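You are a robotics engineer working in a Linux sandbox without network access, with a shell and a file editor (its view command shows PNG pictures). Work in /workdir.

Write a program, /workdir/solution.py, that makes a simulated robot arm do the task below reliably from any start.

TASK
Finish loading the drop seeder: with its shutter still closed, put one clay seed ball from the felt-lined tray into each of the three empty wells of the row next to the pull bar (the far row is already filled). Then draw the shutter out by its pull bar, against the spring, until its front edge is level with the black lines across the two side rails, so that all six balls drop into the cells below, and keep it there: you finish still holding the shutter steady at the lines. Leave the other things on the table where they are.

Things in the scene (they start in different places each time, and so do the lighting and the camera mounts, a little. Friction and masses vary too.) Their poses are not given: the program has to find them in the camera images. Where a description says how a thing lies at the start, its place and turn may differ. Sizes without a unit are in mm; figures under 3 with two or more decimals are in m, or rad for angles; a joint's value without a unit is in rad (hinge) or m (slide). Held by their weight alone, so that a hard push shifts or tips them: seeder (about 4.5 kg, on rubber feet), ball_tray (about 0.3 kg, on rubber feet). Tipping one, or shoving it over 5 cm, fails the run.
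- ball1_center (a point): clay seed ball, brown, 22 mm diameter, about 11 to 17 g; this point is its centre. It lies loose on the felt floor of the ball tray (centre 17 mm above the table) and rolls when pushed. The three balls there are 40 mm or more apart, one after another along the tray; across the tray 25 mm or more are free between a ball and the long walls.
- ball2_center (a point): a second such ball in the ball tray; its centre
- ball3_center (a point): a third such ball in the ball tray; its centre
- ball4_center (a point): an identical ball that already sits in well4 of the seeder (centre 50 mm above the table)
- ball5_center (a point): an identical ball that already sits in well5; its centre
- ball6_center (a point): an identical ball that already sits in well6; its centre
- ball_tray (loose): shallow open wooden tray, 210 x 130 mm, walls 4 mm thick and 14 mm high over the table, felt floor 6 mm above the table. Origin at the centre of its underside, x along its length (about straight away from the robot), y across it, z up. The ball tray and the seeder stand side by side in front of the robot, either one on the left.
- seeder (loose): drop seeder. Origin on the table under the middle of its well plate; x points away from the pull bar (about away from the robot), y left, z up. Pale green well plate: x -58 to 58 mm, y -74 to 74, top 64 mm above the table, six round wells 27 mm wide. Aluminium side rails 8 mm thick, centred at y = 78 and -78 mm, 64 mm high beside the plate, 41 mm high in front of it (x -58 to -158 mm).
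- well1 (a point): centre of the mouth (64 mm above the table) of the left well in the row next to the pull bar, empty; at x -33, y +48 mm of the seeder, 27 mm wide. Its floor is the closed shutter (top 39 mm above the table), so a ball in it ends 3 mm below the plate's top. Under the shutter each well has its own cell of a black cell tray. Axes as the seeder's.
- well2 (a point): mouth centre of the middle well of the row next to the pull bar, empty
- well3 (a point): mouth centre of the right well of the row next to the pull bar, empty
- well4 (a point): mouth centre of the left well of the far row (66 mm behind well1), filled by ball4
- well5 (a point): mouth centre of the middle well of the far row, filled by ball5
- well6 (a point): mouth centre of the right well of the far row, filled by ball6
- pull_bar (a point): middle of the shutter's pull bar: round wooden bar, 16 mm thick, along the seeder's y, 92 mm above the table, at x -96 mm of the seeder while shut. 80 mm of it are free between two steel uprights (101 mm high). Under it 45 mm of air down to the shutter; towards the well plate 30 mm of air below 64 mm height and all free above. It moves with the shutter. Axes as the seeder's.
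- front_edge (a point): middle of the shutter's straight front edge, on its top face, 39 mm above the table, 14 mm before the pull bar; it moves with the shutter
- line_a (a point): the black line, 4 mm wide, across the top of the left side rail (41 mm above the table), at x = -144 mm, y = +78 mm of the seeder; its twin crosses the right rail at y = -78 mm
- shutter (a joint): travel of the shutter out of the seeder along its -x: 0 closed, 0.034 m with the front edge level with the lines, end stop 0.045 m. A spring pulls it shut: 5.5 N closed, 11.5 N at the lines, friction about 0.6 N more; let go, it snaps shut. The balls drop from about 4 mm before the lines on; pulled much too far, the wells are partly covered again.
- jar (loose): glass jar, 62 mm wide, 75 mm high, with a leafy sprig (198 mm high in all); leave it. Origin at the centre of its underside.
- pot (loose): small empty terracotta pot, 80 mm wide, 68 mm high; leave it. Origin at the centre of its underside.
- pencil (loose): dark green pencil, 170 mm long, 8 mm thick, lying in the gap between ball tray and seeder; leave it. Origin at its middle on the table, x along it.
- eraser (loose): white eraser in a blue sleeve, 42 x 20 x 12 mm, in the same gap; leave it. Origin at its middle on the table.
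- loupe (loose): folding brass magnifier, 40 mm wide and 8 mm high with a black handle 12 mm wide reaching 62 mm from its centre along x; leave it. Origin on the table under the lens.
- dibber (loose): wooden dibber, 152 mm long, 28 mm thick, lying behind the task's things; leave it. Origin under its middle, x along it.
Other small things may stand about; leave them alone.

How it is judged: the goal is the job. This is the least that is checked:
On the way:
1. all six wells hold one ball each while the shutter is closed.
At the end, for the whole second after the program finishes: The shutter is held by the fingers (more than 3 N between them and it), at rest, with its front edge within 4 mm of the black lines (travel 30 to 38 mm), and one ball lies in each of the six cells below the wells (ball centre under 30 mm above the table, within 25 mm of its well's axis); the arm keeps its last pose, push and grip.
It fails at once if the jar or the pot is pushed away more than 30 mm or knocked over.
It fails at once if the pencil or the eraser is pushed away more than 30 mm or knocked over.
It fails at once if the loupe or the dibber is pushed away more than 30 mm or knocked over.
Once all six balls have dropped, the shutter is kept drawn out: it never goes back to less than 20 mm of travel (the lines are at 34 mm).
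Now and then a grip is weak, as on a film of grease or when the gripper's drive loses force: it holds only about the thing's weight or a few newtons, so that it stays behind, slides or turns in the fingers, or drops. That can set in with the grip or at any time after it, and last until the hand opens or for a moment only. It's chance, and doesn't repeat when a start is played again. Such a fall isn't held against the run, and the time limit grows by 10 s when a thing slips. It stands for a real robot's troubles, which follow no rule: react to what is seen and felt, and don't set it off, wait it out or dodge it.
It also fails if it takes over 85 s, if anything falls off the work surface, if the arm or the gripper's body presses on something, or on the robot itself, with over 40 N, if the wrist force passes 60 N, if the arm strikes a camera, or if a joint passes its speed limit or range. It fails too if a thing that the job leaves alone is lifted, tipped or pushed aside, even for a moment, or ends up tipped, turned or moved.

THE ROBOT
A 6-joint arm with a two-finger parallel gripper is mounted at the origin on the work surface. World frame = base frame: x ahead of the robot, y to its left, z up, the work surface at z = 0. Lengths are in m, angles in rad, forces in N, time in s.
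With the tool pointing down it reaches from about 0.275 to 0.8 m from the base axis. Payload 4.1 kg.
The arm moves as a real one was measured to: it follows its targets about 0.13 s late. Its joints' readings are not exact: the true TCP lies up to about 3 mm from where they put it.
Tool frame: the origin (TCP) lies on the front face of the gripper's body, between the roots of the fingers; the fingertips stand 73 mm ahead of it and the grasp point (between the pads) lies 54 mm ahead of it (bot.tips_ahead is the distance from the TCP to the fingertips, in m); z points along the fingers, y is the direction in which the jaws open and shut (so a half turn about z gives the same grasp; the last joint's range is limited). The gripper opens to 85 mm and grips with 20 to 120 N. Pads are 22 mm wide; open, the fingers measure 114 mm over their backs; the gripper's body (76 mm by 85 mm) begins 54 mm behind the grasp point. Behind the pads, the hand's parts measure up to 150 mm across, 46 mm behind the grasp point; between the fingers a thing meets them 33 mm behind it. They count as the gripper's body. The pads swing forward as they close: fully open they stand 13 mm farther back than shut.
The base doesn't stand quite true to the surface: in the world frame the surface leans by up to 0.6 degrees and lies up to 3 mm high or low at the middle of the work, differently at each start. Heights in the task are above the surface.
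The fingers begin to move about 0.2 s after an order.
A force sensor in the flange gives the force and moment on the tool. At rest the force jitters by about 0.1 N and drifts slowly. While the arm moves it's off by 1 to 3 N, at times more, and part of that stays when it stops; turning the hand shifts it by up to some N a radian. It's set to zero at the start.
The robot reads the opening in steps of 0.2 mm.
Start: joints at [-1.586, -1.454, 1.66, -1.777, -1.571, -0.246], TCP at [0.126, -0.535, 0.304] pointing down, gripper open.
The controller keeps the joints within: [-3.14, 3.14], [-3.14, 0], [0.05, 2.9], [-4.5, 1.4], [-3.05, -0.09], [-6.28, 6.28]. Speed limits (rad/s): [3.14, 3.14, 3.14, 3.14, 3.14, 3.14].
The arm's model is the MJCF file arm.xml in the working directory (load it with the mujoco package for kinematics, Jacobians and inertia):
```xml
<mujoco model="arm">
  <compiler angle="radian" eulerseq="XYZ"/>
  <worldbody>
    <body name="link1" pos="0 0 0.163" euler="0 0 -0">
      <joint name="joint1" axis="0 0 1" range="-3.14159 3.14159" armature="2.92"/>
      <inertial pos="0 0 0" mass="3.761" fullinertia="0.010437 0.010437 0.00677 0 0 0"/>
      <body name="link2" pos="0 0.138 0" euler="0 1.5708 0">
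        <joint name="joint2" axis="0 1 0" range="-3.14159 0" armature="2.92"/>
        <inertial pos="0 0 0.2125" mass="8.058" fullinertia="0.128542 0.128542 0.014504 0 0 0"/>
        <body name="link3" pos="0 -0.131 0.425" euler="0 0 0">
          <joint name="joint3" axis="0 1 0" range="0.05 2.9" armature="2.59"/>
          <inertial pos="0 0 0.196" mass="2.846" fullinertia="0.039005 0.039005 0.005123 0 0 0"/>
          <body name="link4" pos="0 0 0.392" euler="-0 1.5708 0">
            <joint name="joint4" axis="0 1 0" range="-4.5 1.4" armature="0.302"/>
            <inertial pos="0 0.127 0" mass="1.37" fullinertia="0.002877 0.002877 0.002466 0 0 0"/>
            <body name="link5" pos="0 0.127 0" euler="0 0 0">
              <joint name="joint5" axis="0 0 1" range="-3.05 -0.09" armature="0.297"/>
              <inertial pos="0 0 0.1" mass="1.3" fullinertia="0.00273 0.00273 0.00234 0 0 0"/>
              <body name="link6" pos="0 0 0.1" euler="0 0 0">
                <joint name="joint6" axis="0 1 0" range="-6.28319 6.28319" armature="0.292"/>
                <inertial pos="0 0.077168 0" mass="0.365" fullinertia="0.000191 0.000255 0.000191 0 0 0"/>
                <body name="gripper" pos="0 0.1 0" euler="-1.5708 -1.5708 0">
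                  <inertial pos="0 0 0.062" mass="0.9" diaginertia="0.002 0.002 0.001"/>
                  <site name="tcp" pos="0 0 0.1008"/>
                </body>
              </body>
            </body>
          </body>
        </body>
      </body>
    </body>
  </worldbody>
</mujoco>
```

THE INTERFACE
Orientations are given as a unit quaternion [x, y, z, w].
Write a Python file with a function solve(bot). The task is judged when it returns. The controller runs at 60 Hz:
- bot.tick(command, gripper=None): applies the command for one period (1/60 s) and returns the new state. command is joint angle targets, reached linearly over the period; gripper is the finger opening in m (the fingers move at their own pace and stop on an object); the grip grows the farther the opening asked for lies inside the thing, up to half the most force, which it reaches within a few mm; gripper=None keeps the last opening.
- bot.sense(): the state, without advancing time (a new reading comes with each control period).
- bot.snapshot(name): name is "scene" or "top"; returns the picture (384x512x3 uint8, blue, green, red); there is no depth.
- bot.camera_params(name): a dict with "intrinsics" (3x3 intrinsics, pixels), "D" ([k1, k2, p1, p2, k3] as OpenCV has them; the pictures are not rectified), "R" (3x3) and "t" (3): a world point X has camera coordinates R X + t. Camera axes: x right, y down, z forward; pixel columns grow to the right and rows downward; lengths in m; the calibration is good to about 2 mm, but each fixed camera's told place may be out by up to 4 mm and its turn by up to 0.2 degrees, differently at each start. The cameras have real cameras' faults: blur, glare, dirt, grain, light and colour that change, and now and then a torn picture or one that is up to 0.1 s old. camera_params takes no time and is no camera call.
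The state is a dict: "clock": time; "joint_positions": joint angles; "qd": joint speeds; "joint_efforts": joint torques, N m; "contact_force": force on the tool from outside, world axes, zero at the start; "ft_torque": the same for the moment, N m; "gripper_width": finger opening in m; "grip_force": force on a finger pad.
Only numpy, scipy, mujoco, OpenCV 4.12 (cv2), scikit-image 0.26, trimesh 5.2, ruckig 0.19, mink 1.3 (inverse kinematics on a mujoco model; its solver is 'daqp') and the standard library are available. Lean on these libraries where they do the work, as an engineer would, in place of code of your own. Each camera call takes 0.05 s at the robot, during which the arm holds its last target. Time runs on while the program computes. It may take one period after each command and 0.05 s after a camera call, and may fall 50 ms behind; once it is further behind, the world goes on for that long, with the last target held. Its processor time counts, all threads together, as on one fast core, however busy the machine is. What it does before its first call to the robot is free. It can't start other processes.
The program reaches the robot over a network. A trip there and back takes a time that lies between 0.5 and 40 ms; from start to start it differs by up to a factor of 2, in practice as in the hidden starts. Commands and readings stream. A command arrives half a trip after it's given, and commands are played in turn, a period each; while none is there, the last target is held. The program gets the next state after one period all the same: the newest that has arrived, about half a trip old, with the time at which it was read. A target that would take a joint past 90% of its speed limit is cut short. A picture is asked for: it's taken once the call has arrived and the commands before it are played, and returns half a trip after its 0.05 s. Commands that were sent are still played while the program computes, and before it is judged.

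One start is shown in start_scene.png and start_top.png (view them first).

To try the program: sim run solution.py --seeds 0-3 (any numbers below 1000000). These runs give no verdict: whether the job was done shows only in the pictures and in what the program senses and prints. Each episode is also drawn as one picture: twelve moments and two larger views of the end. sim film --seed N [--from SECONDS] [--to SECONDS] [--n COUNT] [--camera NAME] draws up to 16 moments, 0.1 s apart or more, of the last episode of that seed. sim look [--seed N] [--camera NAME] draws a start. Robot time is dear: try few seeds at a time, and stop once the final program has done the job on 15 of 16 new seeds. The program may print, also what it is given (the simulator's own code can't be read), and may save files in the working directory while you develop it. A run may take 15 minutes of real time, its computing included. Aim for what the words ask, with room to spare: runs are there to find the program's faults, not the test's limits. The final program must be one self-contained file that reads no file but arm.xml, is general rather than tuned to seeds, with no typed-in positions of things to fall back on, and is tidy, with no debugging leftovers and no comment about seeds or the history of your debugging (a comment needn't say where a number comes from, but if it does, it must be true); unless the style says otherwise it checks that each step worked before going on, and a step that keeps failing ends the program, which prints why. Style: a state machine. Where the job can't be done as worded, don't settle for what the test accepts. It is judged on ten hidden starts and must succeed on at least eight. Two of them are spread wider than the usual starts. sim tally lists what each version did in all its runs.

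View /workdir/start_scene.png

View /workdir/start_top.png

```bash
cd /workdir; ls -la; sim --help; sim run --help; sim look --help; sim film --help; nproc; python -V
```

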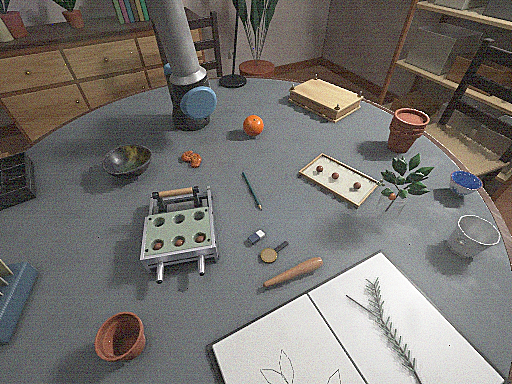

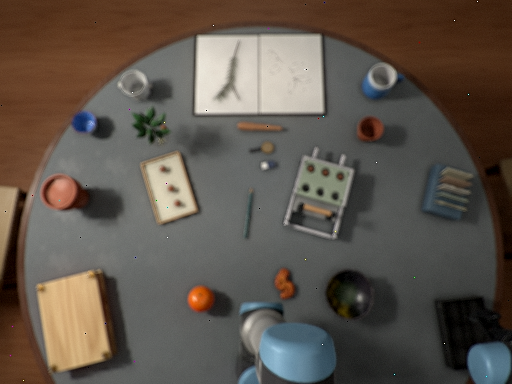

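```text
total 752
drwxr-xr-x  3 agent agent   4096 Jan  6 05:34 .
drwxr-xr-x 23 root  root    4096 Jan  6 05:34 ..
-rw-r--r--  1 agent agent   1908 Jan  1  1970 arm.xml
drwxr-xr-x  2 agent agent   4096 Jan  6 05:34 pics
-rw-r--r--  1 agent agent 468532 Jan  1  1970 start_scene.png
-rw-r--r--  1 agent agent 279106 Jan  1  1970 start_top.png
usage: sim [-h] {run,look,film,tally} ...

positional arguments:
  {run,look,film,tally}

options:
  -h, --help            show this help message and exit
usage: sim run [-h] [--seeds SEEDS] [--film] program

positional arguments:
  program

options:
  -h, --help     show this help message and exit
  --seeds SEEDS
  --film
usage: sim look [-h] [--seed SEED] [--camera CAMERA]

options:
  -h, --help       show this help message and exit
  --seed SEED
  --camera CAMERA
usage: sim film [-h] [--seed SEED] [--from START] [--to STOP] [--n N]
                [--camera CAMERA]

options:
  -h, --help       show this help message and exit
  --seed SEED
  --from START
  --to STOP
  --n N
  --camera CAMERA
4
Python 3.13.15
```

```bash
cd /workdir; sim look --seed 1; sim look --seed 2 --camera top; ls -la pics; sim tally
python -c "
import cv2
for n in ['scene','top']:
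    im=cv2.imread(f'start_{n}.png'); print(im.shape)
    c=im[130:300,110:420] if n=='scene' else im[120:260,120:380]
    cv2.imwrite(f'/tmp/{n}.png',cv2.resize(c,None,fx=5,fy=5,interpolation=cv2.INTER_CUBIC))
"
```

View /tmp/scene.png

View /tmp/top.png

```text
picture: /workdir/pics/look_1.png
picture: /workdir/pics/look_2.png
total 744
drwxr-xr-x 2 agent agent   4096 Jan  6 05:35 .
drwxr-xr-x 3 agent agent   4096 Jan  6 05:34 ..
-rw-r--r-- 1 agent agent 317904 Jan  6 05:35 look_1.png
-rw-r--r-- 1 agent agent 433056 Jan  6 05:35 look_2.png
no runs yet
(384, 512, 3)
(384, 512, 3)
```

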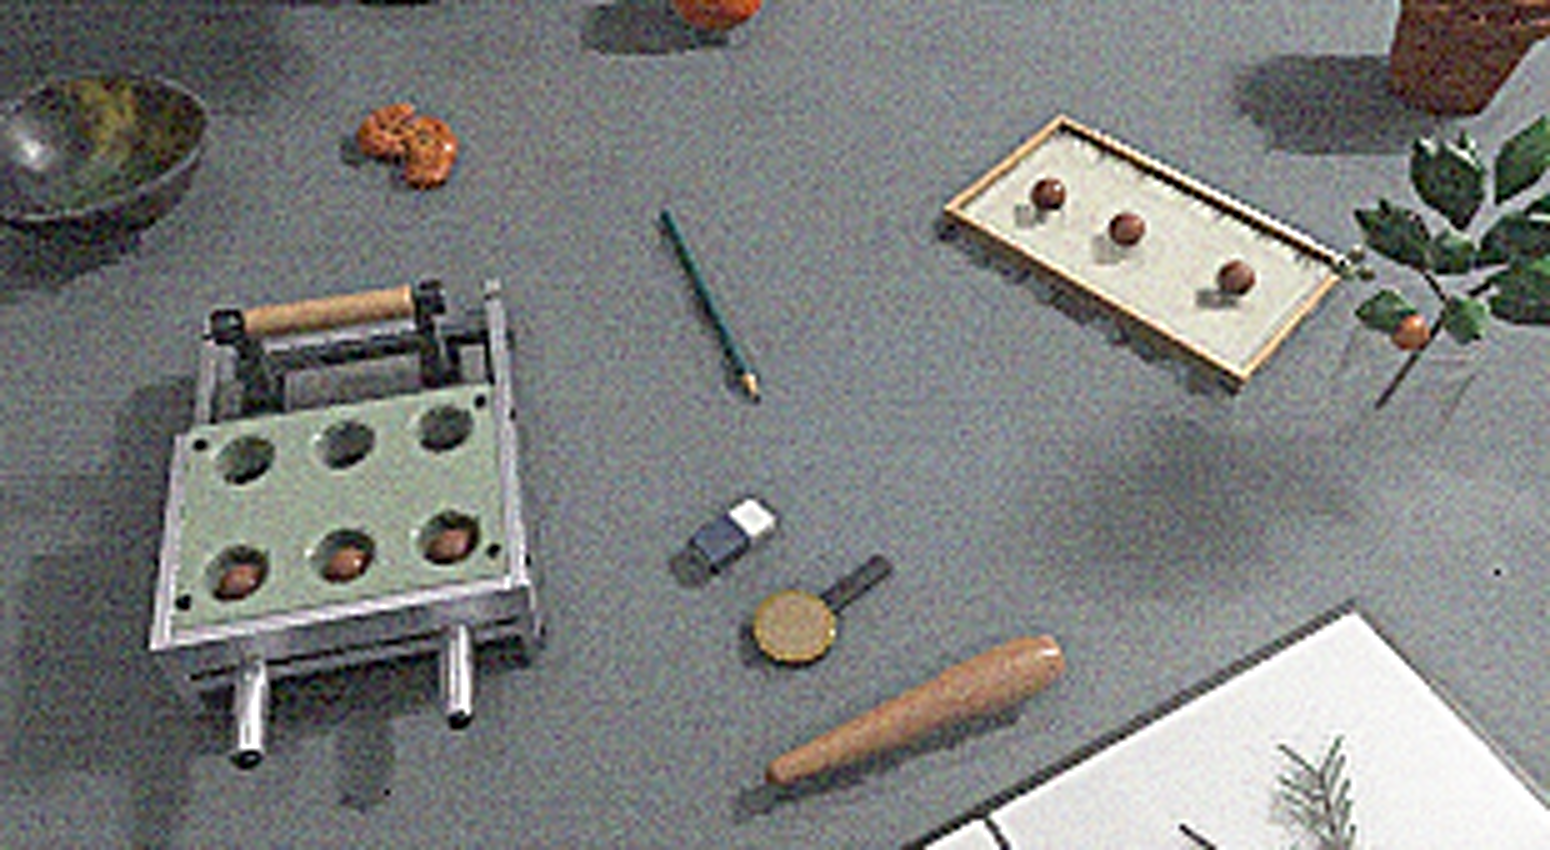

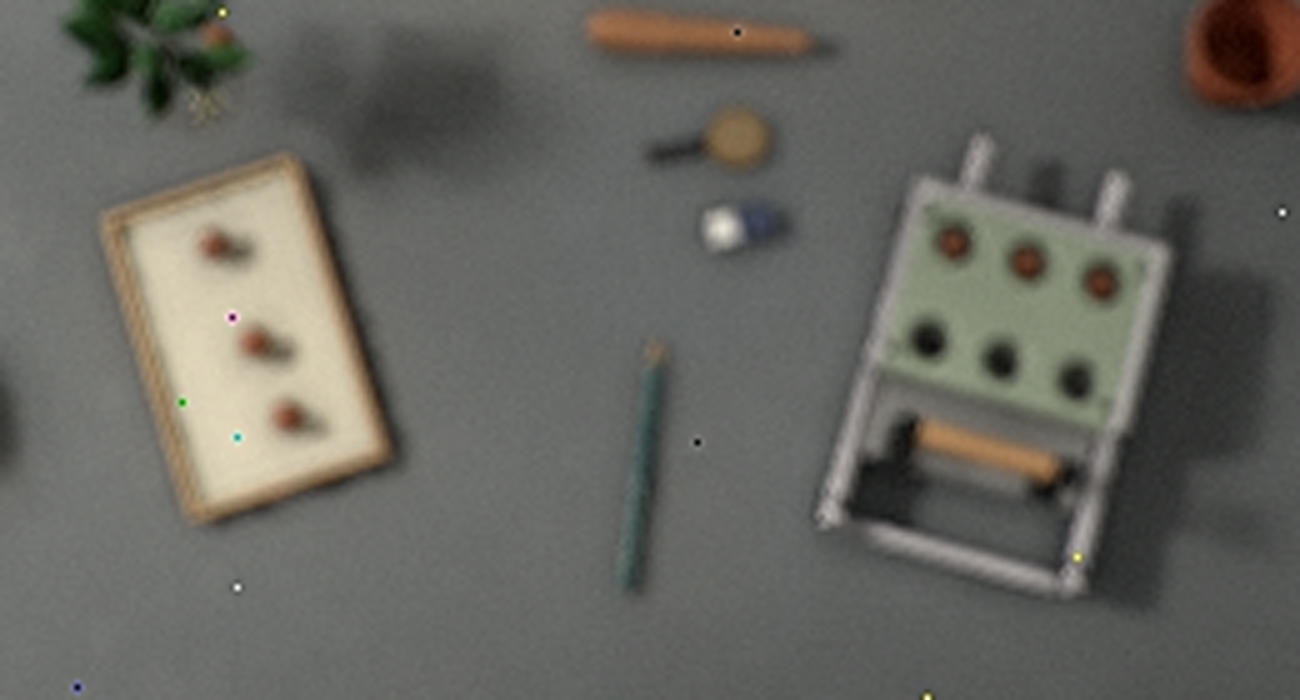

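```bash
cd /workdir; mkdir -p data; cat > cap.py <<'E'
import numpy as np, pickle, time, os
def solve(bot):
    d={'p':{n:bot.camera_params(n) for n in ('scene','top')},'im':{'scene':[],'top':[]}}
    for i in range(5):
        for n in ('scene','top'):
            d['im'][n].append(bot.snapshot(n))
    print(bot.sense(), bot.tips_ahead, [a for a in dir(bot) if a[0]!='_'])
    print(d['p'])
    k=0
    while os.path.exists(f'data/cap{k}.pkl'): k+=1
    pickle.dump(d,open(f'data/cap{k}.pkl','wb'))
E
time sim run cap.py --seeds 0-1; ls data pics
```

View /workdir/pics/look_1.png

View /workdir/pics/look_2.png

```text
seed 0: ran (2.16 s)
  peaks (forces smoothed over 0.04 s; joint_speed as a share of its limit): {'wrist_N': 0.04, 'joint_speed': 0.0}
  printed:
    {'clock': 0.8417, 'joint_positions': array([-1.586112, -1.453476,  1.659972, -1.777296, -1.570824, -0.246132]), 'qd': array([-3.60826811e-04, -8.02112281e-05, -1.98535990e-04, -6.11837247e-04,
           -1.28916942e-03,  4.13215570e-04]), 'joint_efforts': array([-1.22020951e-01, -2.77480917e+01, -2.27365348e+01, -2.51974454e+00,
            1.34599733e-02,  2.86630906e-02]), 'contact_force': array([ 0.05146397, -0.00118613, -0.10347489]), 'ft_torque': array([0.00511875, 0.00490548, 0.00780121]), 'grip_force': 0.0, 'gripper_width': 0.08537399999999999} 0.0726 ['PlanningError', 'camera_params', 'sense', 'snapshot', 'tick', 'tips_ahead']
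    {'scene': {'intrinsics': array([[262.36444444,   0.        , 255.5       ],
           [  0.        , 262.36444444, 191.5       ],
           [  0.        ,   0.        ,   1.        ]]), 'D': array([-0.0058,  0.0002,  0.    ,  0.    ,  0.    ]), 'R': array([[ 0.40737127,  0.9132266 ,  0.00811307],
           [ 0.66808622, -0.29193891, -0.68442127],
           [-0.62266319,  0.28423379, -0.72904164]]), 't': array([-0.22371455, -0.29340868,  1.10048312])}, 'top': {'intrinsics': array([[370.96533333,   0.        , 257.036     ],
           [  0.        , 371.09866667, 191.57466667],
           [  0.        ,   0.        ,   1.        ]]), 'D': array([ 8.700e-03, -5.664e-02, -3.500e-04,  8.000e-05,  3.764e-02]), 'R': array([[-0.02470817, -0.99966583, -0.00759832],
           [-0.9791005 ,  0.02573328, -0.20174242],
           [ 0.20187053,  0.00245483, -0.97940914]]), 't': array([0.01084695, 0.53911259, 1.11674835])}}
seed 1: ran (1.99 s)
  peaks (forces smoothed over 0.04 s; joint_speed as a share of its limit): {'wrist_N': 0.01, 'joint_speed': 0.0}
  printed:
    {'clock': 0.6833, 'joint_positions': array([-1.586088, -1.453488,  1.66002 , -1.77732 , -1.5708  , -0.246096]), 'qd': array([-3.76293122e-04,  4.03435828e-04,  2.39393162e-04,  6.38466572e-05,
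            5.67921001e-04, -1.87608188e-04]), 'joint_efforts': array([ 2.08546590e-01, -2.79836705e+01, -2.26952609e+01, -2.53035966e+00,
            5.34168795e-02,  2.12002162e-02]), 'contact_force': array([ 0.21705503,  0.24074223, -0.08176863]), 'ft_torque': array([-0.00463789,  0.00727885, -0.00518918]), 'grip_force': 0.0, 'gripper_width': 0.08537399999999999} 0.0726 ['PlanningError', 'camera_params', 'sense', 'snapshot', 'tick', 'tips_ahead']
    {'scene': {'intrinsics': array([[262.36444444,   0.        , 255.5       ],
           [  0.        , 262.36444444, 191.5       ],
           [  0.        ,   0.        ,   1.        ]]), 'D': array([-0.0058,  0.0002,  0.    ,  0.    ,  0.    ]), 'R': array([[ 4.53557913e-01,  8.91226436e-01,  8.11947011e-04],
           [ 6.15957027e-01, -3.12810667e-01, -7.23012052e-01],
           [-6.44113469e-01,  3.28427962e-01, -6.90834939e-01]]), 't': array([-0.25324547, -0.26318333,  1.09036655])}, 'top': {'intrinsics': array([[370.96533333,   0.        , 257.036     ],
           [  0.        , 371.09866667, 191.57466667],
           [  0.        ,   0.        ,   1.        ]]), 'D': array([ 8.700e-03, -5.664e-02, -3.500e-04,  8.000e-05,  3.764e-02]), 'R': array([[-0.04118578, -0.99913307, -0.00606922],
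           [-0.97879113,  0.04156579, -0.20059965],
           [ 0.20067801, -0.00232135, -0.9796545 ]]), 't': array([0.03073743, 0.53568114, 1.1406281 ])}}
2 run
data:
cap0.pkl
cap1.pkl

pics:
look_1.png
look_2.png

real	0m8.031s
user	0m0.027s
sys	0m0.004s
```

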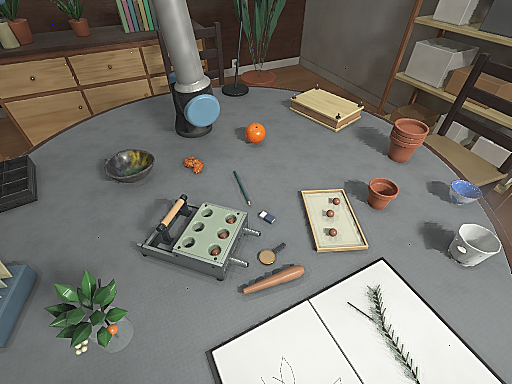

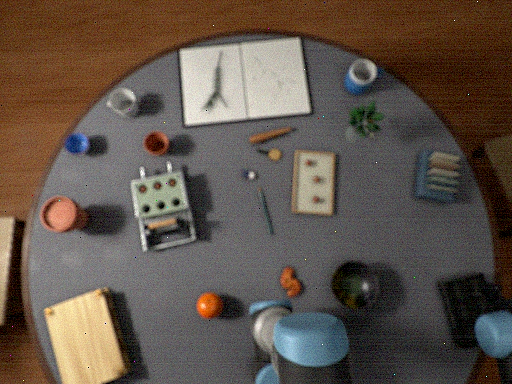

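```bash
cd /workdir; sed -i '/print/d' cap.py; sim run cap.py --seeds 2-15 | grep -c ran; ls data
cat > /tmp/m.py <<'E'
import pickle,cv2,numpy as np,glob
def rect(im,p,z,x0=0.25,x1=0.85,y0=-0.45,y1=0.45,r=0.002):
    X,Y=np.meshgrid(np.arange(x1,x0,-r),np.arange(y1,y0,-r),indexing='ij')
    P=np.stack([X,Y,np.full_like(X,z)],-1).reshape(-1,3)
    uv=cv2.projectPoints(P,cv2.Rodrigues(p['R'])[0],p['t'],p['intrinsics'],p['D'])[0].reshape(*X.shape,2).astype('f4')
    return cv2.remap(im,uv,None,cv2.INTER_CUBIC)
for n in ('scene','top'):
    T=[]
    for k in range(16):
        d=pickle.load(open(f'data/cap{k}.pkl','rb'))
        im=np.median(d['im'][n],0).astype('u1')
        p=d['p'][n]; print(n,k,(-p['R'].T@p['t']).round(3))
        t=rect(im,p,0.04); cv2.putText(t,str(k),(5,20),0,.7,(0,255,255),2);T.append(t)
    cv2.imwrite(f'/tmp/{n}.png',np.vstack([np.hstack(T[i:i+4]) for i in range(0,16,4)]))
E
python /tmp/m.py
```

View /tmp/scene.png

View /tmp/top.png

```text
14
cap0.pkl
cap1.pkl
cap10.pkl
cap11.pkl
cap12.pkl
cap13.pkl
cap14.pkl
cap15.pkl
cap2.pkl
cap3.pkl
cap4.pkl
cap5.pkl
cap6.pkl
cap7.pkl
cap8.pkl
cap9.pkl
scene 0 [ 0.979 -0.215  0.563]
scene 1 [ 0.972 -0.194  0.603]
scene 2 [ 0.991 -0.189  0.588]
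scene 3 [ 0.978 -0.21   0.587]
scene 4 [ 0.985 -0.204  0.592]
scene 5 [ 0.991 -0.175  0.59 ]
scene 6 [ 0.978 -0.201  0.594]
scene 7 [ 0.962 -0.212  0.567]
scene 8 [ 0.985 -0.183  0.572]
scene 9 [ 1.005 -0.193  0.563]
scene 10 [ 0.98  -0.19   0.584]
scene 11 [ 0.965 -0.173  0.588]
scene 12 [ 0.975 -0.184  0.605]
scene 13 [ 1.002 -0.194  0.588]
scene 14 [ 0.989 -0.2    0.585]
scene 15 [ 0.974 -0.22   0.572]
top 0 [0.297 0.011 1.225]
top 1 [ 0.303 -0.006  1.203]
top 2 [0.294 0.019 1.227]
top 3 [0.298 0.012 1.213]
top 4 [0.298 0.008 1.222]
top 5 [2.96e-01 1.00e-03 1.23e+00]
top 6 [ 0.334 -0.006  1.218]
top 7 [ 0.28  -0.007  1.206]
top 8 [0.304 0.014 1.227]
top 9 [0.321 0.021 1.218]
top 10 [0.332 0.    1.234]
top 11 [0.29  0.007 1.229]
top 12 [0.298 0.025 1.214]
top 13 [0.329 0.004 1.229]
top 14 [0.312 0.014 1.218]
top 15 [0.291 0.006 1.223]
```

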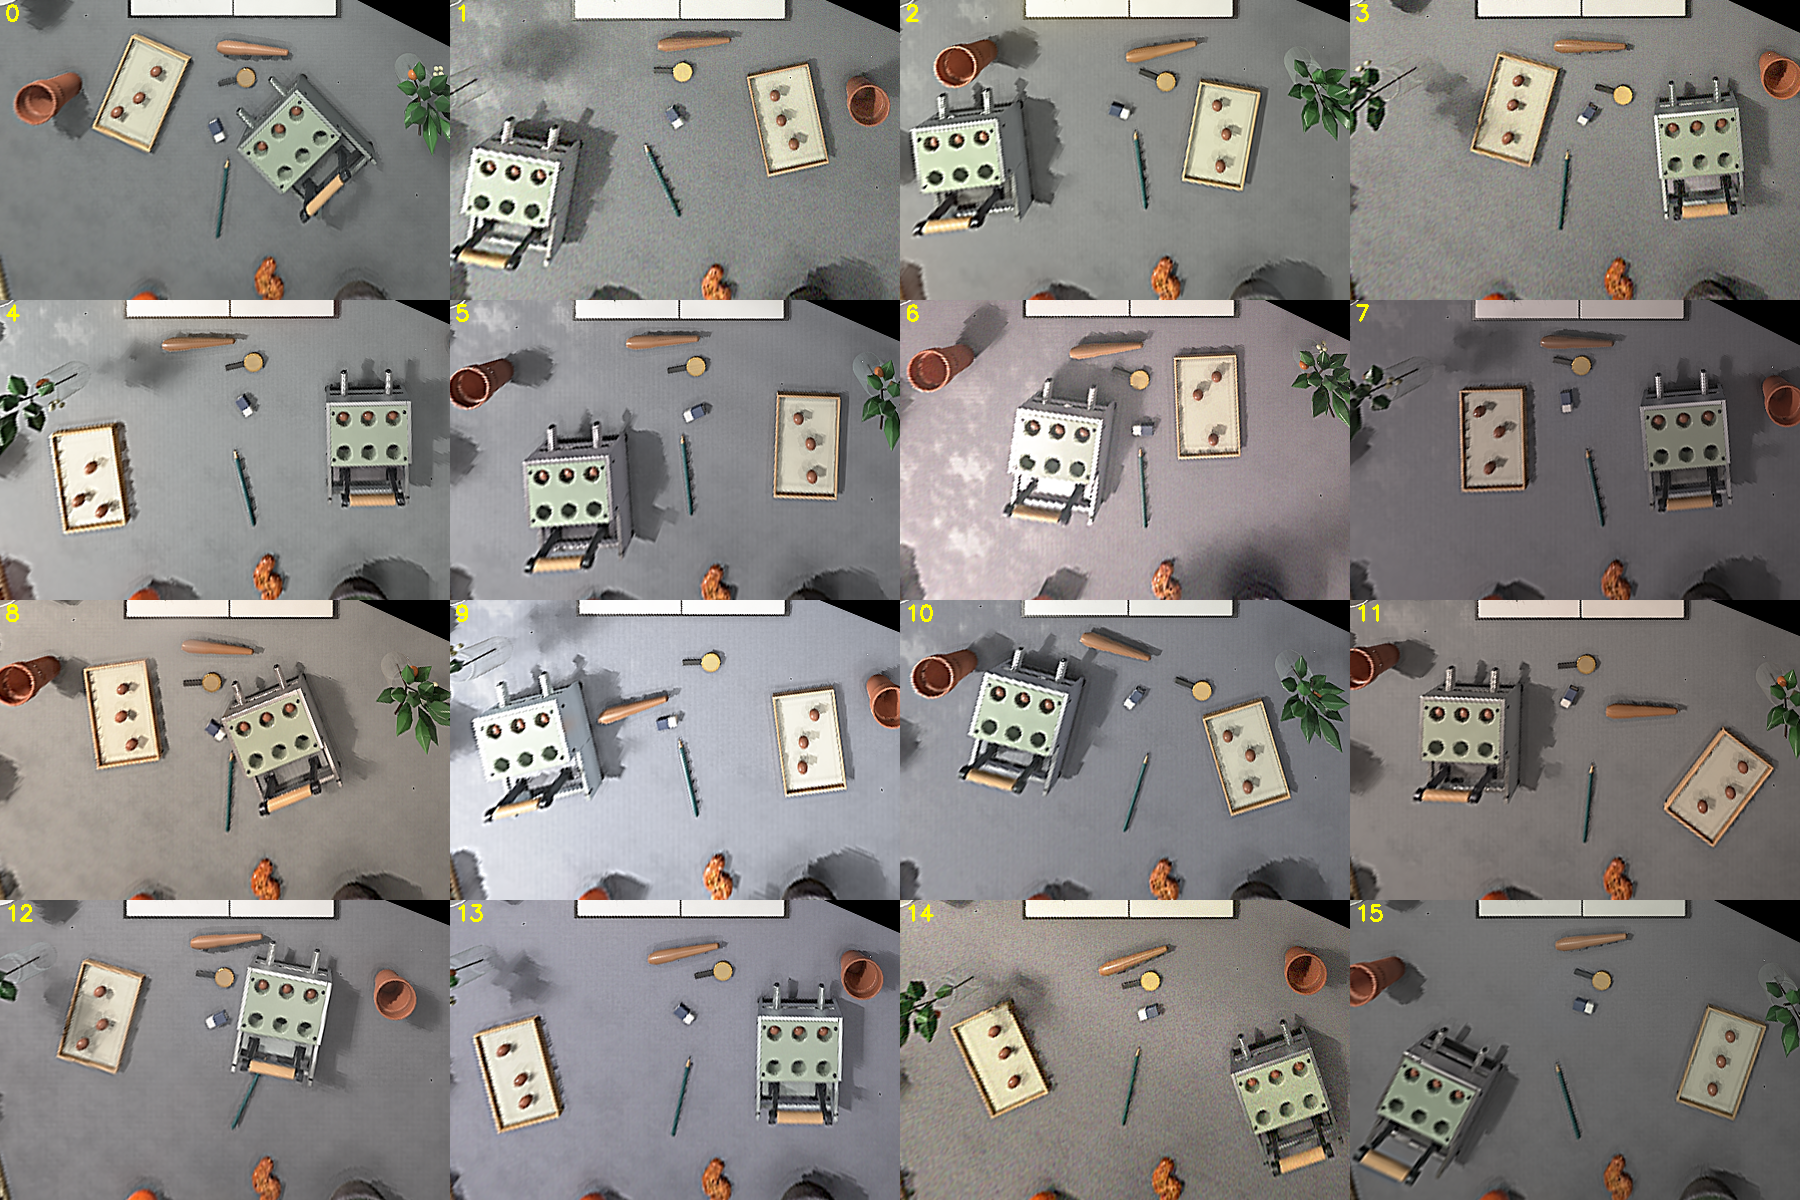

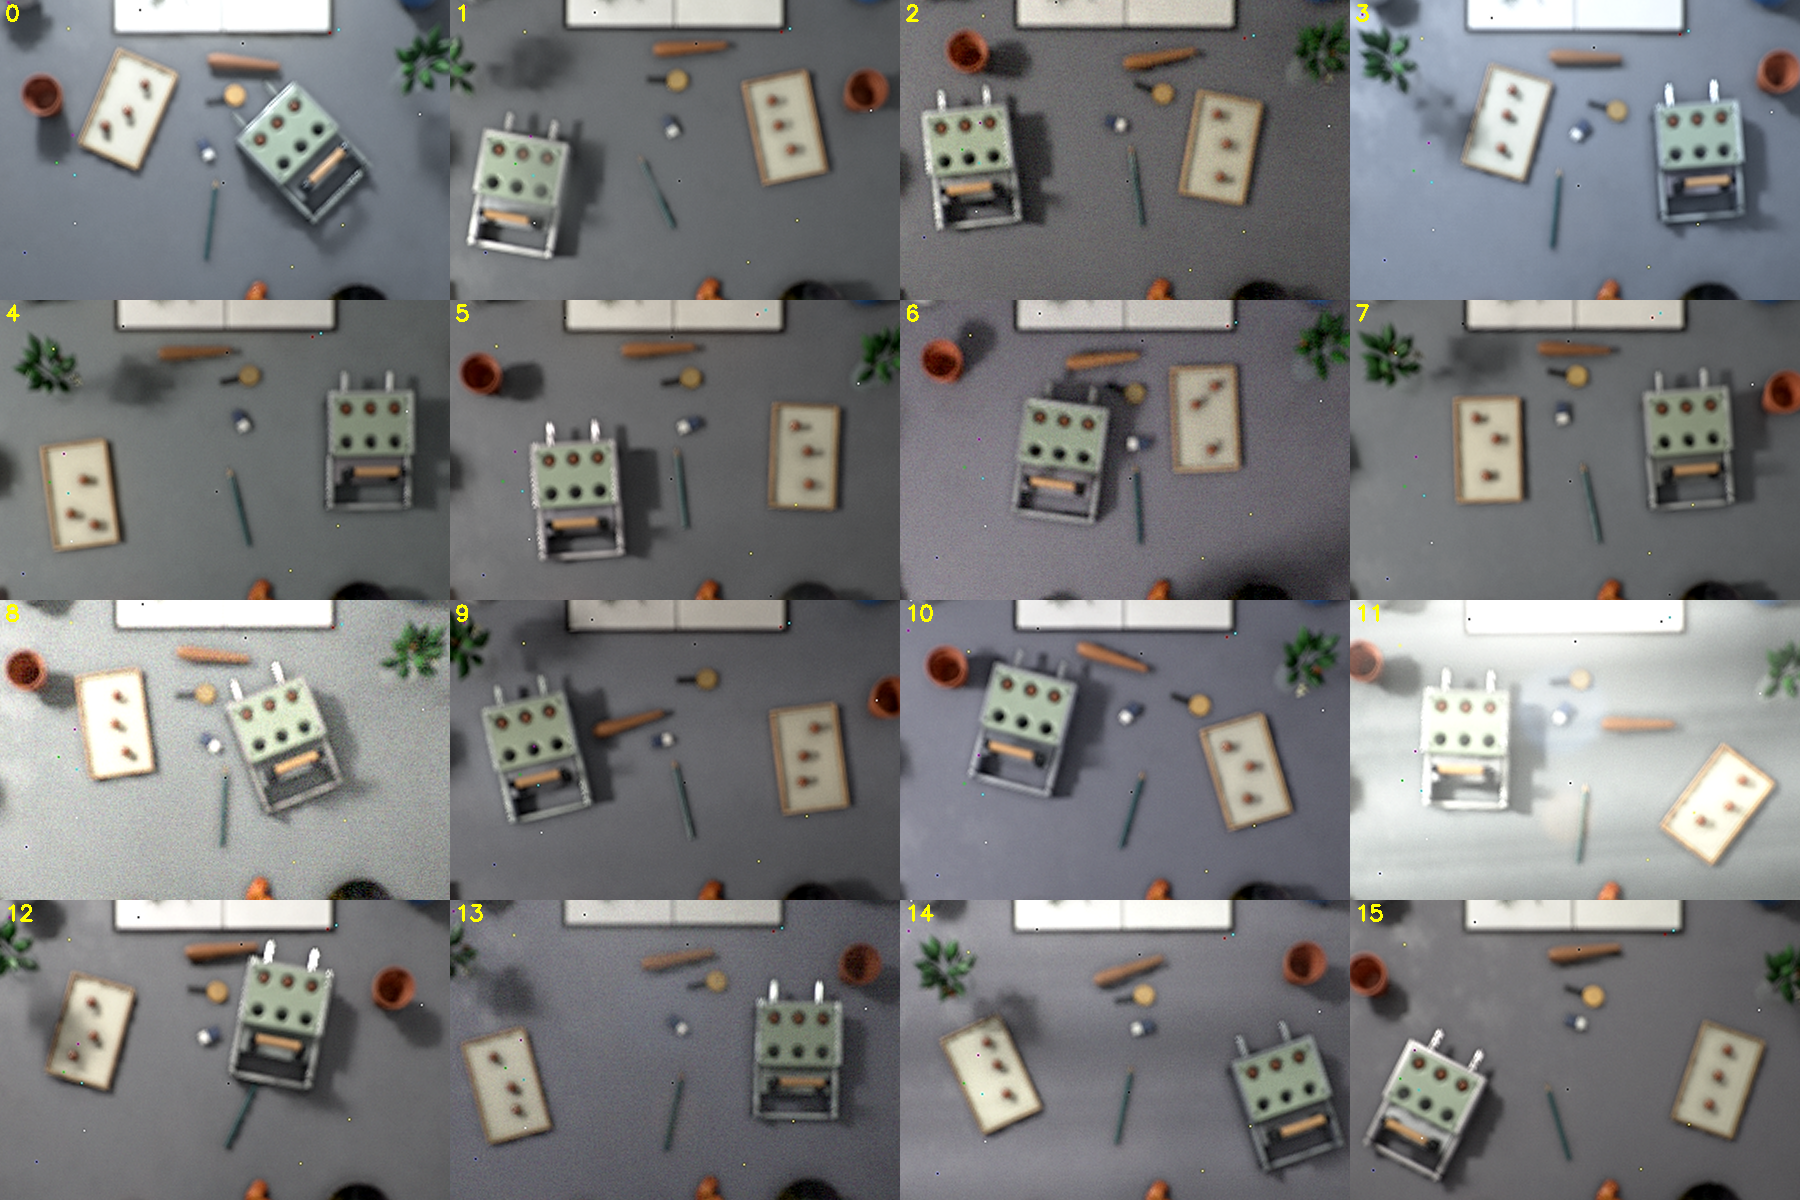

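```bash
cd /workdir; cat > /tmp/v.py <<'E'
import pickle,cv2,numpy as np,time
def proj(p,P):
    c=P@p['R'].T+p['t']; x=c[...,0]/c[...,2]; y=c[...,1]/c[...,2]; r=x*x+y*y
    k1,k2,p1,p2,k3=p['D']; f=1+r*(k1+r*(k2+r*k3)); K=p['intrinsics']
    return np.stack([K[0,0]*(x*f+2*p1*x*y+p2*(r+2*x*x))+K[0,2],K[1,1]*(y*f+p1*(r+2*y*y)+2*p2*x*y)+K[1,2]],-1).astype('f4')
def grid(xs,ys): return np.meshgrid(xs,ys,indexing='ij')
def samp(im,p,pose,X,Y,z):
    c,s=np.cos(pose[2]),np.sin(pose[2])
    P=np.stack([pose[0]+c*X-s*Y,pose[1]+s*X+c*Y,np.full_like(X,z)],-1)
    return cv2.remap(im,proj(p,P),None,cv2.INTER_CUBIC)
W=[(x,y) for x in(-.033,.033) for y in(.048,0,-.048)]
def coarse(im,p):
    r=.004; xs=np.arange(.2,.9,r); ys=np.arange(-.55,.55,r)
    g=samp(cv2.GaussianBlur(im.astype('f4').mean(2),(0,0),.7),p,(0,0,0),*grid(xs,ys),.064)
    a=np.arange(-23,24)*r; X,Y=grid(a,a); best=(-1,)
    for yaw in np.radians(np.arange(-75,76,5)):
        c,s=np.cos(yaw),np.sin(yaw); u=c*X+s*Y; v=-s*X+c*Y
        d=np.min([np.hypot(u-x,v-y) for x,y in W],0)
        t=np.clip((d-.0125)/.008+.5,0,1).astype('f4'); m=((abs(u)<.056)&(abs(v)<.072)).astype('f4')
        R=np.nan_to_num(cv2.matchTemplate(g,t,cv2.TM_CCOEFF_NORMED,mask=m),posinf=0); R[R>1]=0
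        i,j=np.unravel_index(R.argmax(),R.shape)
        if R[i,j]>best[0]: best=(R[i,j],xs[i+23],ys[j+23],yaw)
    return best
if __name__=='__main__':
  for n in ('scene','top'):
    T=[]
    for k in range(16):
        d=pickle.load(open(f'data/cap{k}.pkl','rb'))
        im=np.median(d['im'][n],0).astype('u1'); p=d['p'][n]
        t0=time.time(); b=coarse(im,p); print(n,k,np.round(b,3),time.time()-t0)
        T.append(samp(im,p,b[1:],*grid(np.arange(.08,-.16,-.0006),np.arange(.1,-.1,-.0006)),.064))
    T+=[T[0]*0]*2
    cv2.imwrite(f'/tmp/{n}.png',np.vstack([np.hstack(T[i:i+6]) for i in range(0,18,6)]))
E
python /tmp/v.py
```

View /tmp/scene.png

View /tmp/top.png

```text
scene 0 [ 0.814  0.584 -0.134  0.785] 0.3158304691314697
scene 1 [ 0.892  0.492  0.31  -0.175] 0.31300926208496094
scene 2 [0.876 0.556 0.31  0.087] 0.30281662940979004
scene 3 [ 0.842  0.58  -0.242  0.087] 0.30560827255249023
scene 4 [ 0.852  0.596 -0.282  0.   ] 0.30236148834228516
scene 5 [0.902 0.488 0.198 0.087] 0.3003683090209961
scene 6 [ 0.852  0.572  0.126 -0.175] 0.29418230056762695
scene 7 [ 0.858  0.592 -0.218  0.087] 0.30269694328308105
scene 8 [ 0.856  0.6   -0.098  0.349] 0.32059764862060547
scene 9 [0.868 0.584 0.286 0.262] 0.3082747459411621
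scene 10 [ 0.87   0.632  0.198 -0.262] 0.3076307773590088
scene 11 [0.862 0.604 0.21  0.   ] 0.2988908290863037
scene 12 [ 0.856  0.652 -0.118 -0.175] 0.31153106689453125
scene 13 [ 0.842  0.568 -0.242  0.   ] 0.30701208114624023
scene 14 [ 0.843  0.488 -0.306  0.349] 0.3093104362487793
scene 15 [ 0.904  0.472  0.274 -0.436] 0.3066122531890869
top 0 [ 0.94   0.576 -0.126  0.785] 0.3005650043487549
top 1 [ 0.867  0.508  0.306 -0.175] 0.30503010749816895
top 2 [0.929 0.56  0.31  0.087] 0.3181724548339844
top 3 [ 0.922  0.572 -0.242  0.087] 0.3043022155761719
top 4 [ 0.924  0.596 -0.282  0.   ] 0.31575942039489746
top 5 [0.954 0.496 0.198 0.087] 0.30616283416748047
top 6 [ 0.921  0.572  0.126 -0.175] 0.3040032386779785
top 7 [ 0.921  0.596 -0.218  0.087] 0.2993505001068115
top 8 [ 0.945  0.604 -0.098  0.349] 0.31473374366760254
top 9 [0.929 0.58  0.286 0.262] 0.31418442726135254
top 10 [ 0.954  0.632  0.194 -0.262] 0.30272912979125977
top 11 [0.905 0.6   0.218 0.   ] 0.31899595260620117
top 12 [ 0.929  0.648 -0.114 -0.175] 0.31789183616638184
top 13 [ 0.948  0.576 -0.242  0.   ] 0.2927851676940918
top 14 [ 0.907  0.488 -0.306  0.349] 0.29608750343322754
top 15 [ 0.929  0.468  0.278 -0.436] 0.30089306831359863
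```

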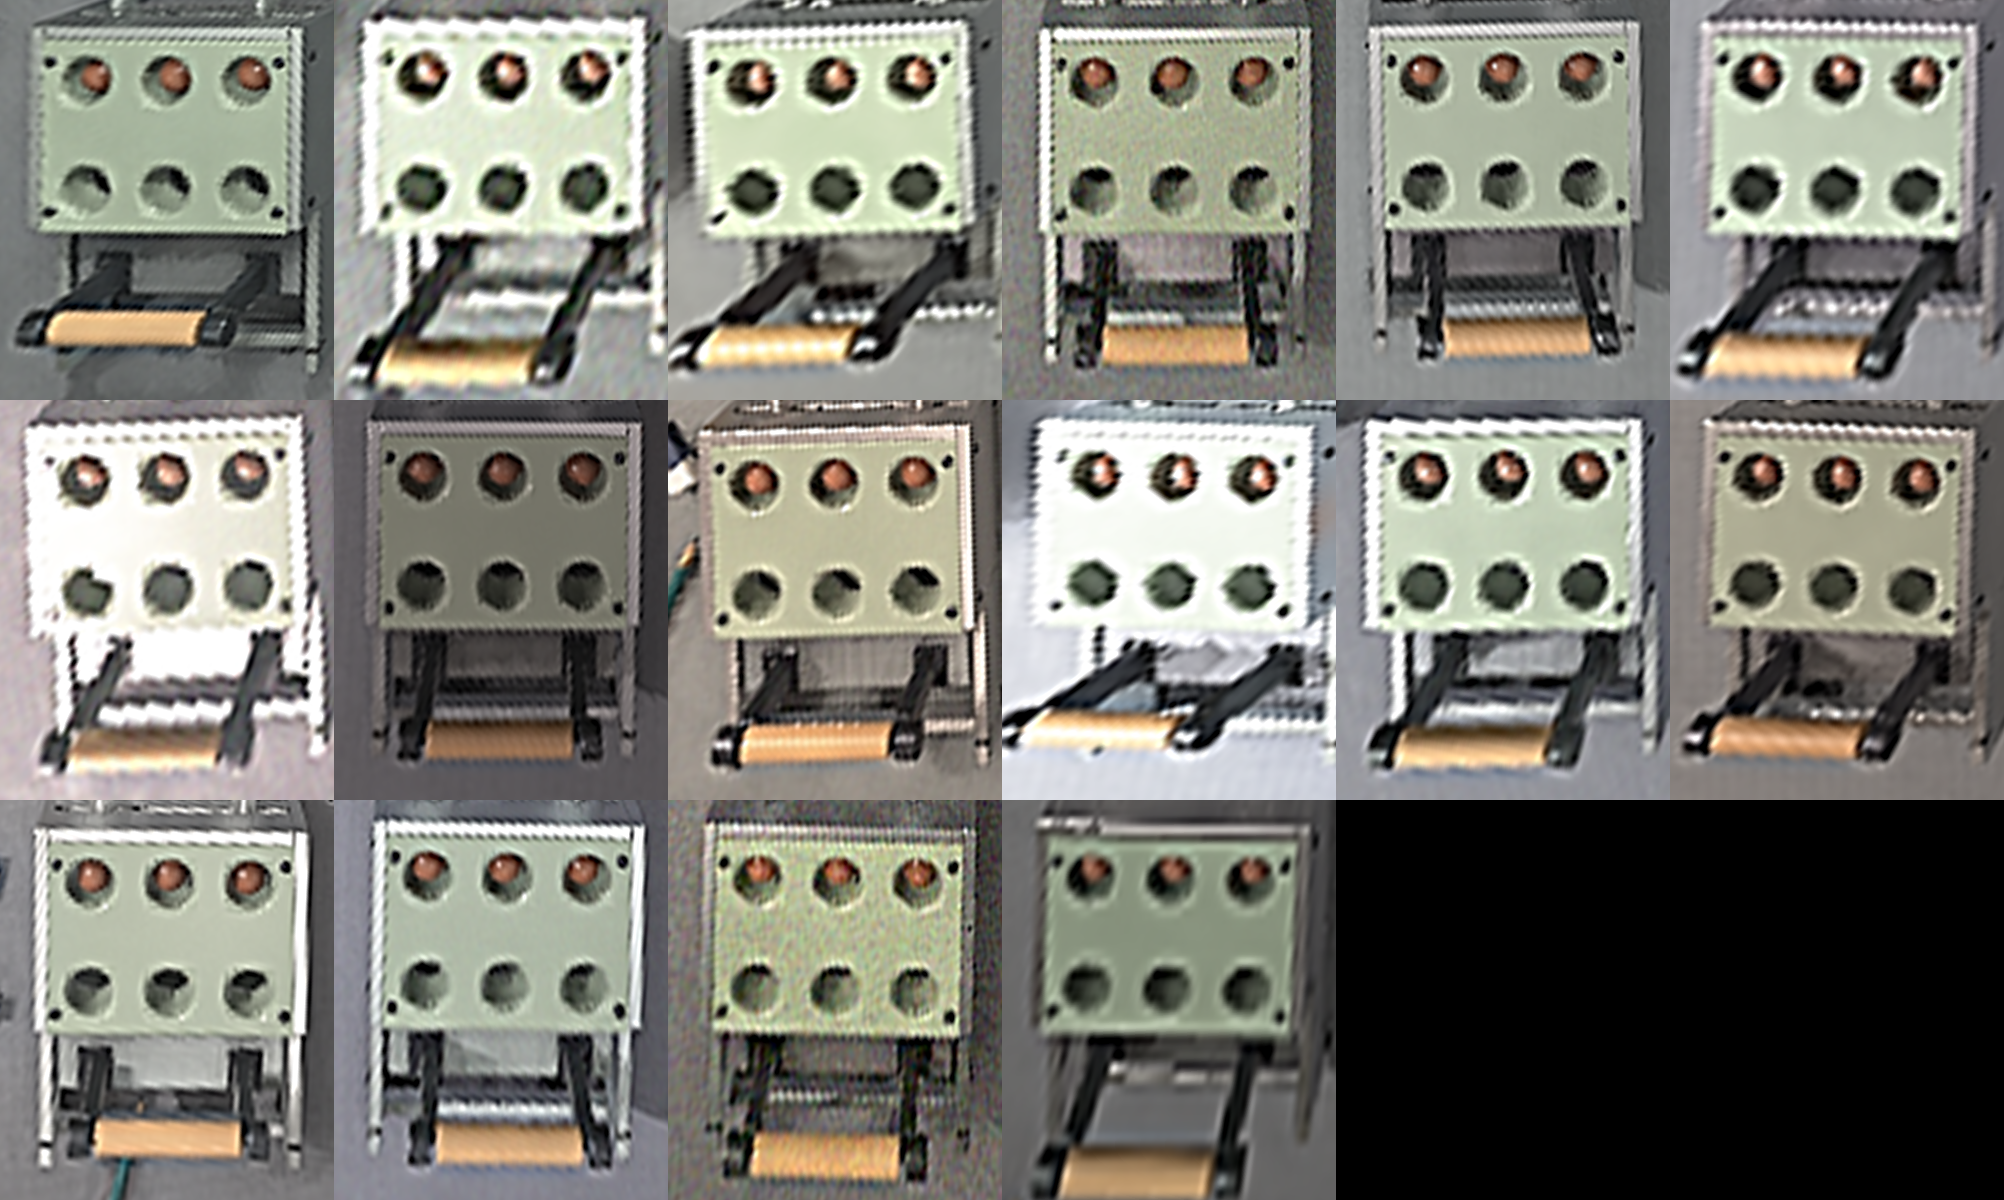

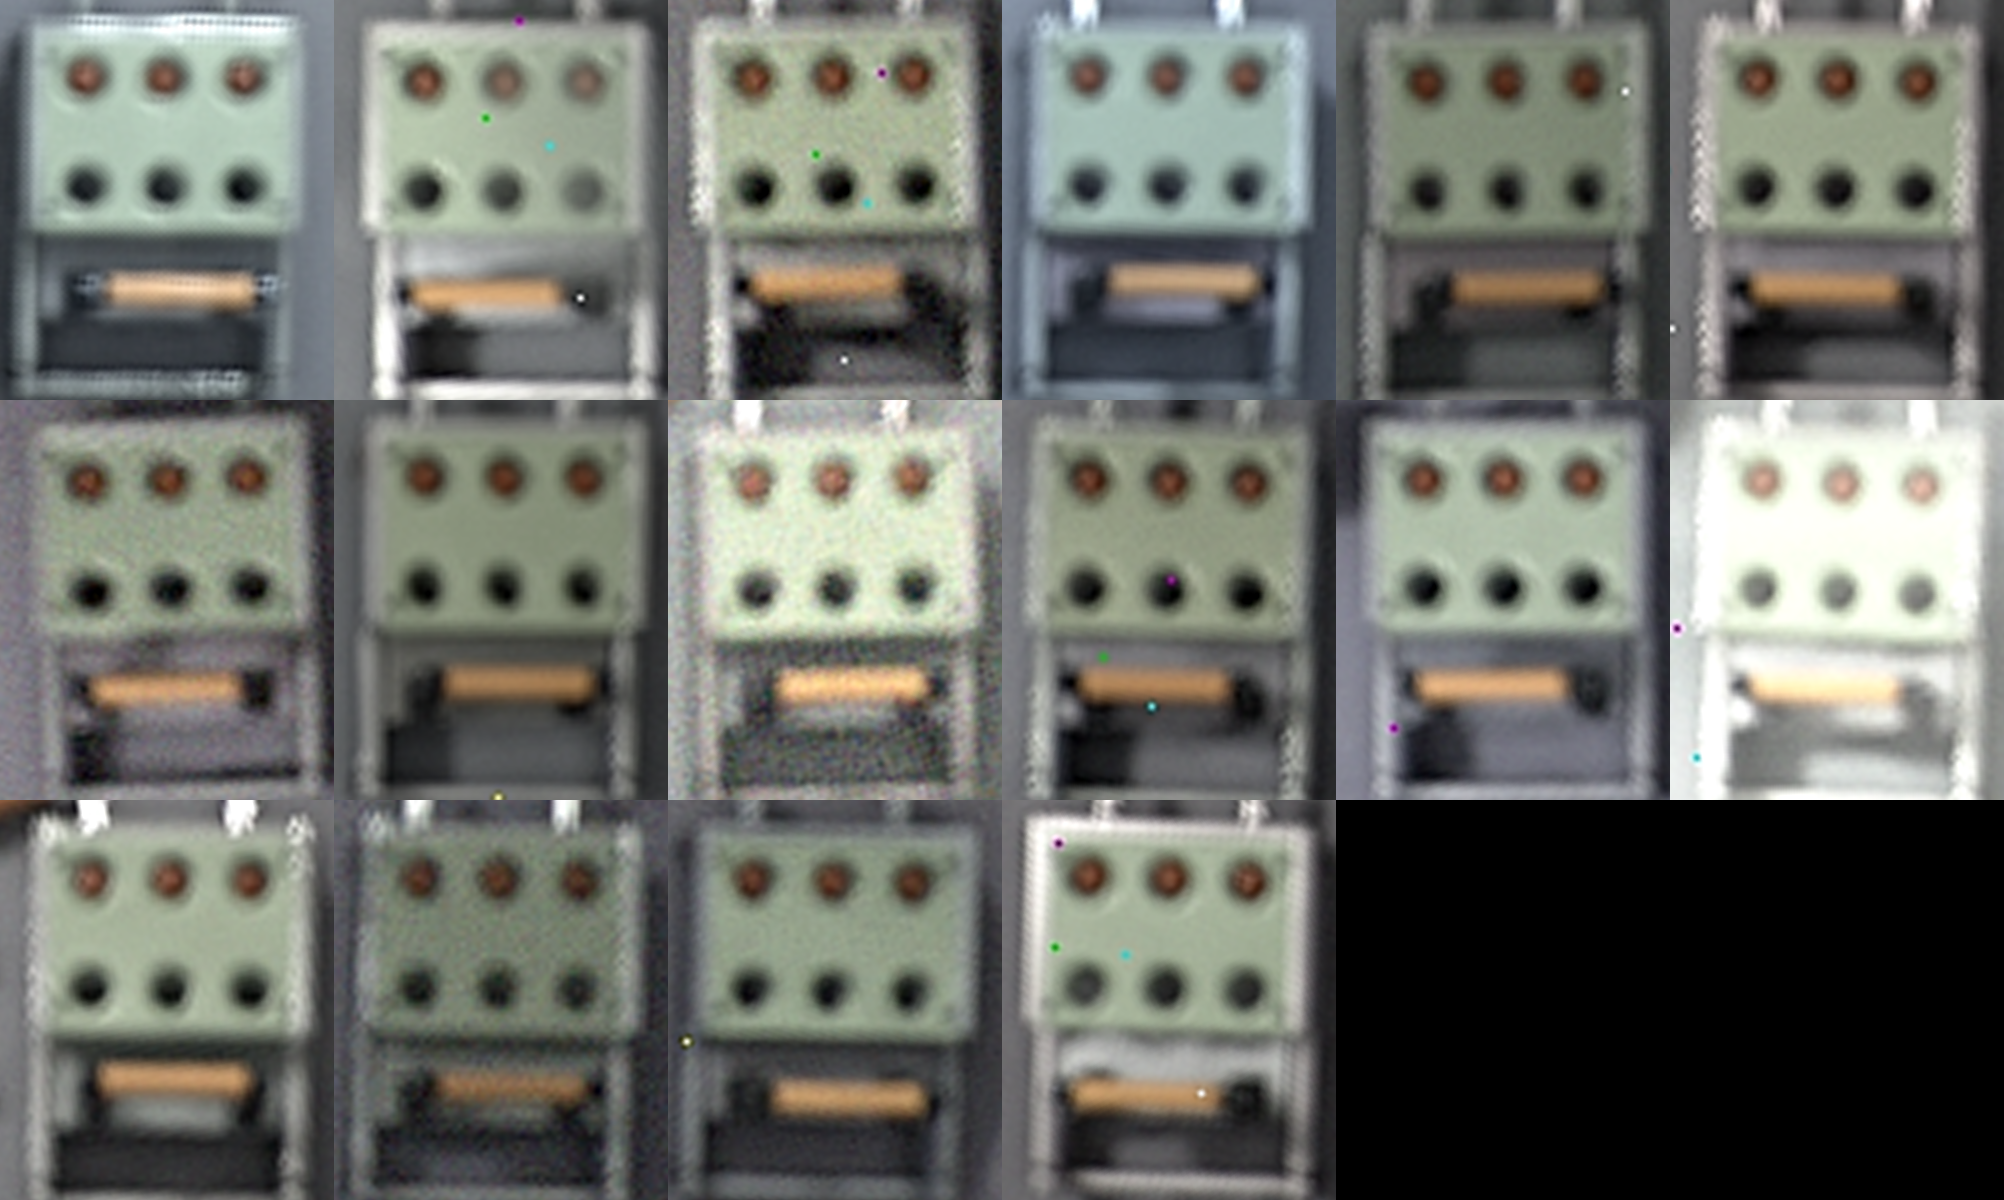

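```bash
cd /workdir; cat > /tmp/v2.py <<'E'
from v import *
from scipy.optimize import minimize
W=np.array(W)
def at(g,p,pose,xy,z):
    return samp(g,p,pose,xy[...,0],xy[...,1],z)
from scipy.ndimage import map_coordinates
def at(g,p,pose,xy,z):
    c,s=np.cos(pose[2]),np.sin(pose[2]);X,Y=xy[...,0],xy[...,1]
    uv=proj(p,np.stack([pose[0]+c*X-s*Y,pose[1]+s*X+c*Y,np.full_like(X,z)],-1))
    return map_coordinates(g,[uv[...,1],uv[...,0]],order=1)
a=np.linspace(0,2*np.pi,24,endpoint=False);U=np.stack([np.cos(a),np.sin(a)],-1)
SC=np.array([(x,y) for x in(-.045,.045) for y in(.068,-.068)])
def fit(f,p0):
    S=np.array([.001,.001,.015])
    r=minimize(lambda d:-f(p0+d*S),np.zeros(3),method='Nelder-Mead',options=dict(initial_simplex=np.vstack([np.zeros(3),2*np.eye(3)]),xatol=.05,fatol=1e3))
    return p0+r.x*S
T=[];T2=[]
for k in range(16):
    d=pickle.load(open(f'data/cap{k}.pkl','rb')); out={}
    for n in('scene','top'):
        im=np.median(d['im'][n],0).astype('f4'); p=d['p'][n]
        b=np.array(coarse(im,p)[1:]); g=cv2.GaussianBlur(im[...,1],(0,0),.6)
        z=.064 if n=='scene' else .052
        def ring(q):
            e=at(g,p,q,W[:,None]+.016*U,z)-at(g,p,q,W[:,None]+.011*U,z)
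            return np.mean(e/np.sqrt(abs(e)+4))
        out[n]=fit(ring,b)
        if n=='scene':
            out['screw']=fit(lambda q:-at(g,p,q,SC,z).sum(),out[n])
        r=np.log((cv2.GaussianBlur(im[...,2],(0,0),.7)+15)/(cv2.GaussianBlur(im[...,1],(0,0),.7)+15))
        dog=cv2.GaussianBlur(r,(0,0),1.8)-cv2.GaussianBlur(r,(0,0),4)
        if k in(1,3,6,11,12,13): (T if n=='scene' else T2).append(np.clip(r[100:300,80:430]*400+60,0,255).astype('u1'))
    S=np.array([1e3,1e3,57.3])
    print(k,((out['scene']-out['screw'])*S).round(1),((out['top']-out['scene'])*S).round(1))
T+=T2
cv2.imwrite('/tmp/r.png',cv2.resize(np.vstack([np.hstack(T[i:i+3]) for i in range(0,12,3)]),None,fx=1.8,fy=1.8))
E
PYTHONPATH=/tmp python /tmp/v2.py
python -c "
import mujoco,numpy as np
m=mujoco.MjModel.from_xml_path('arm.xml');d=mujoco.MjData(m);d.qpos=[-1.586, -1.454, 1.66, -1.777, -1.571, -0.246];mujoco.mj_kinematics(m,d);print(d.site_xpos,d.site_xmat.reshape(3,3))"
```

View /tmp/r.png

```text
[[ 0.12583578 -0.5352533   0.30414047]] [[ 2.28756379e-01 -9.73483680e-01 -2.10210243e-04]
 [-9.73483692e-01 -2.28756340e-01 -1.94047907e-04]
 [ 1.40815545e-04  2.49025940e-04 -9.99999959e-01]]
Traceback (most recent call last):
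  File "/tmp/v2.py", line 1, in <module>
    from v import *
  File "/tmp/v.py", line 1, in <module>
    import pickle,cv2,numpy as np,time
ModuleNotFoundError: No module named 'cv2'
```

```text
The path /tmp/r.png does not exist. Please provide a valid path.
```

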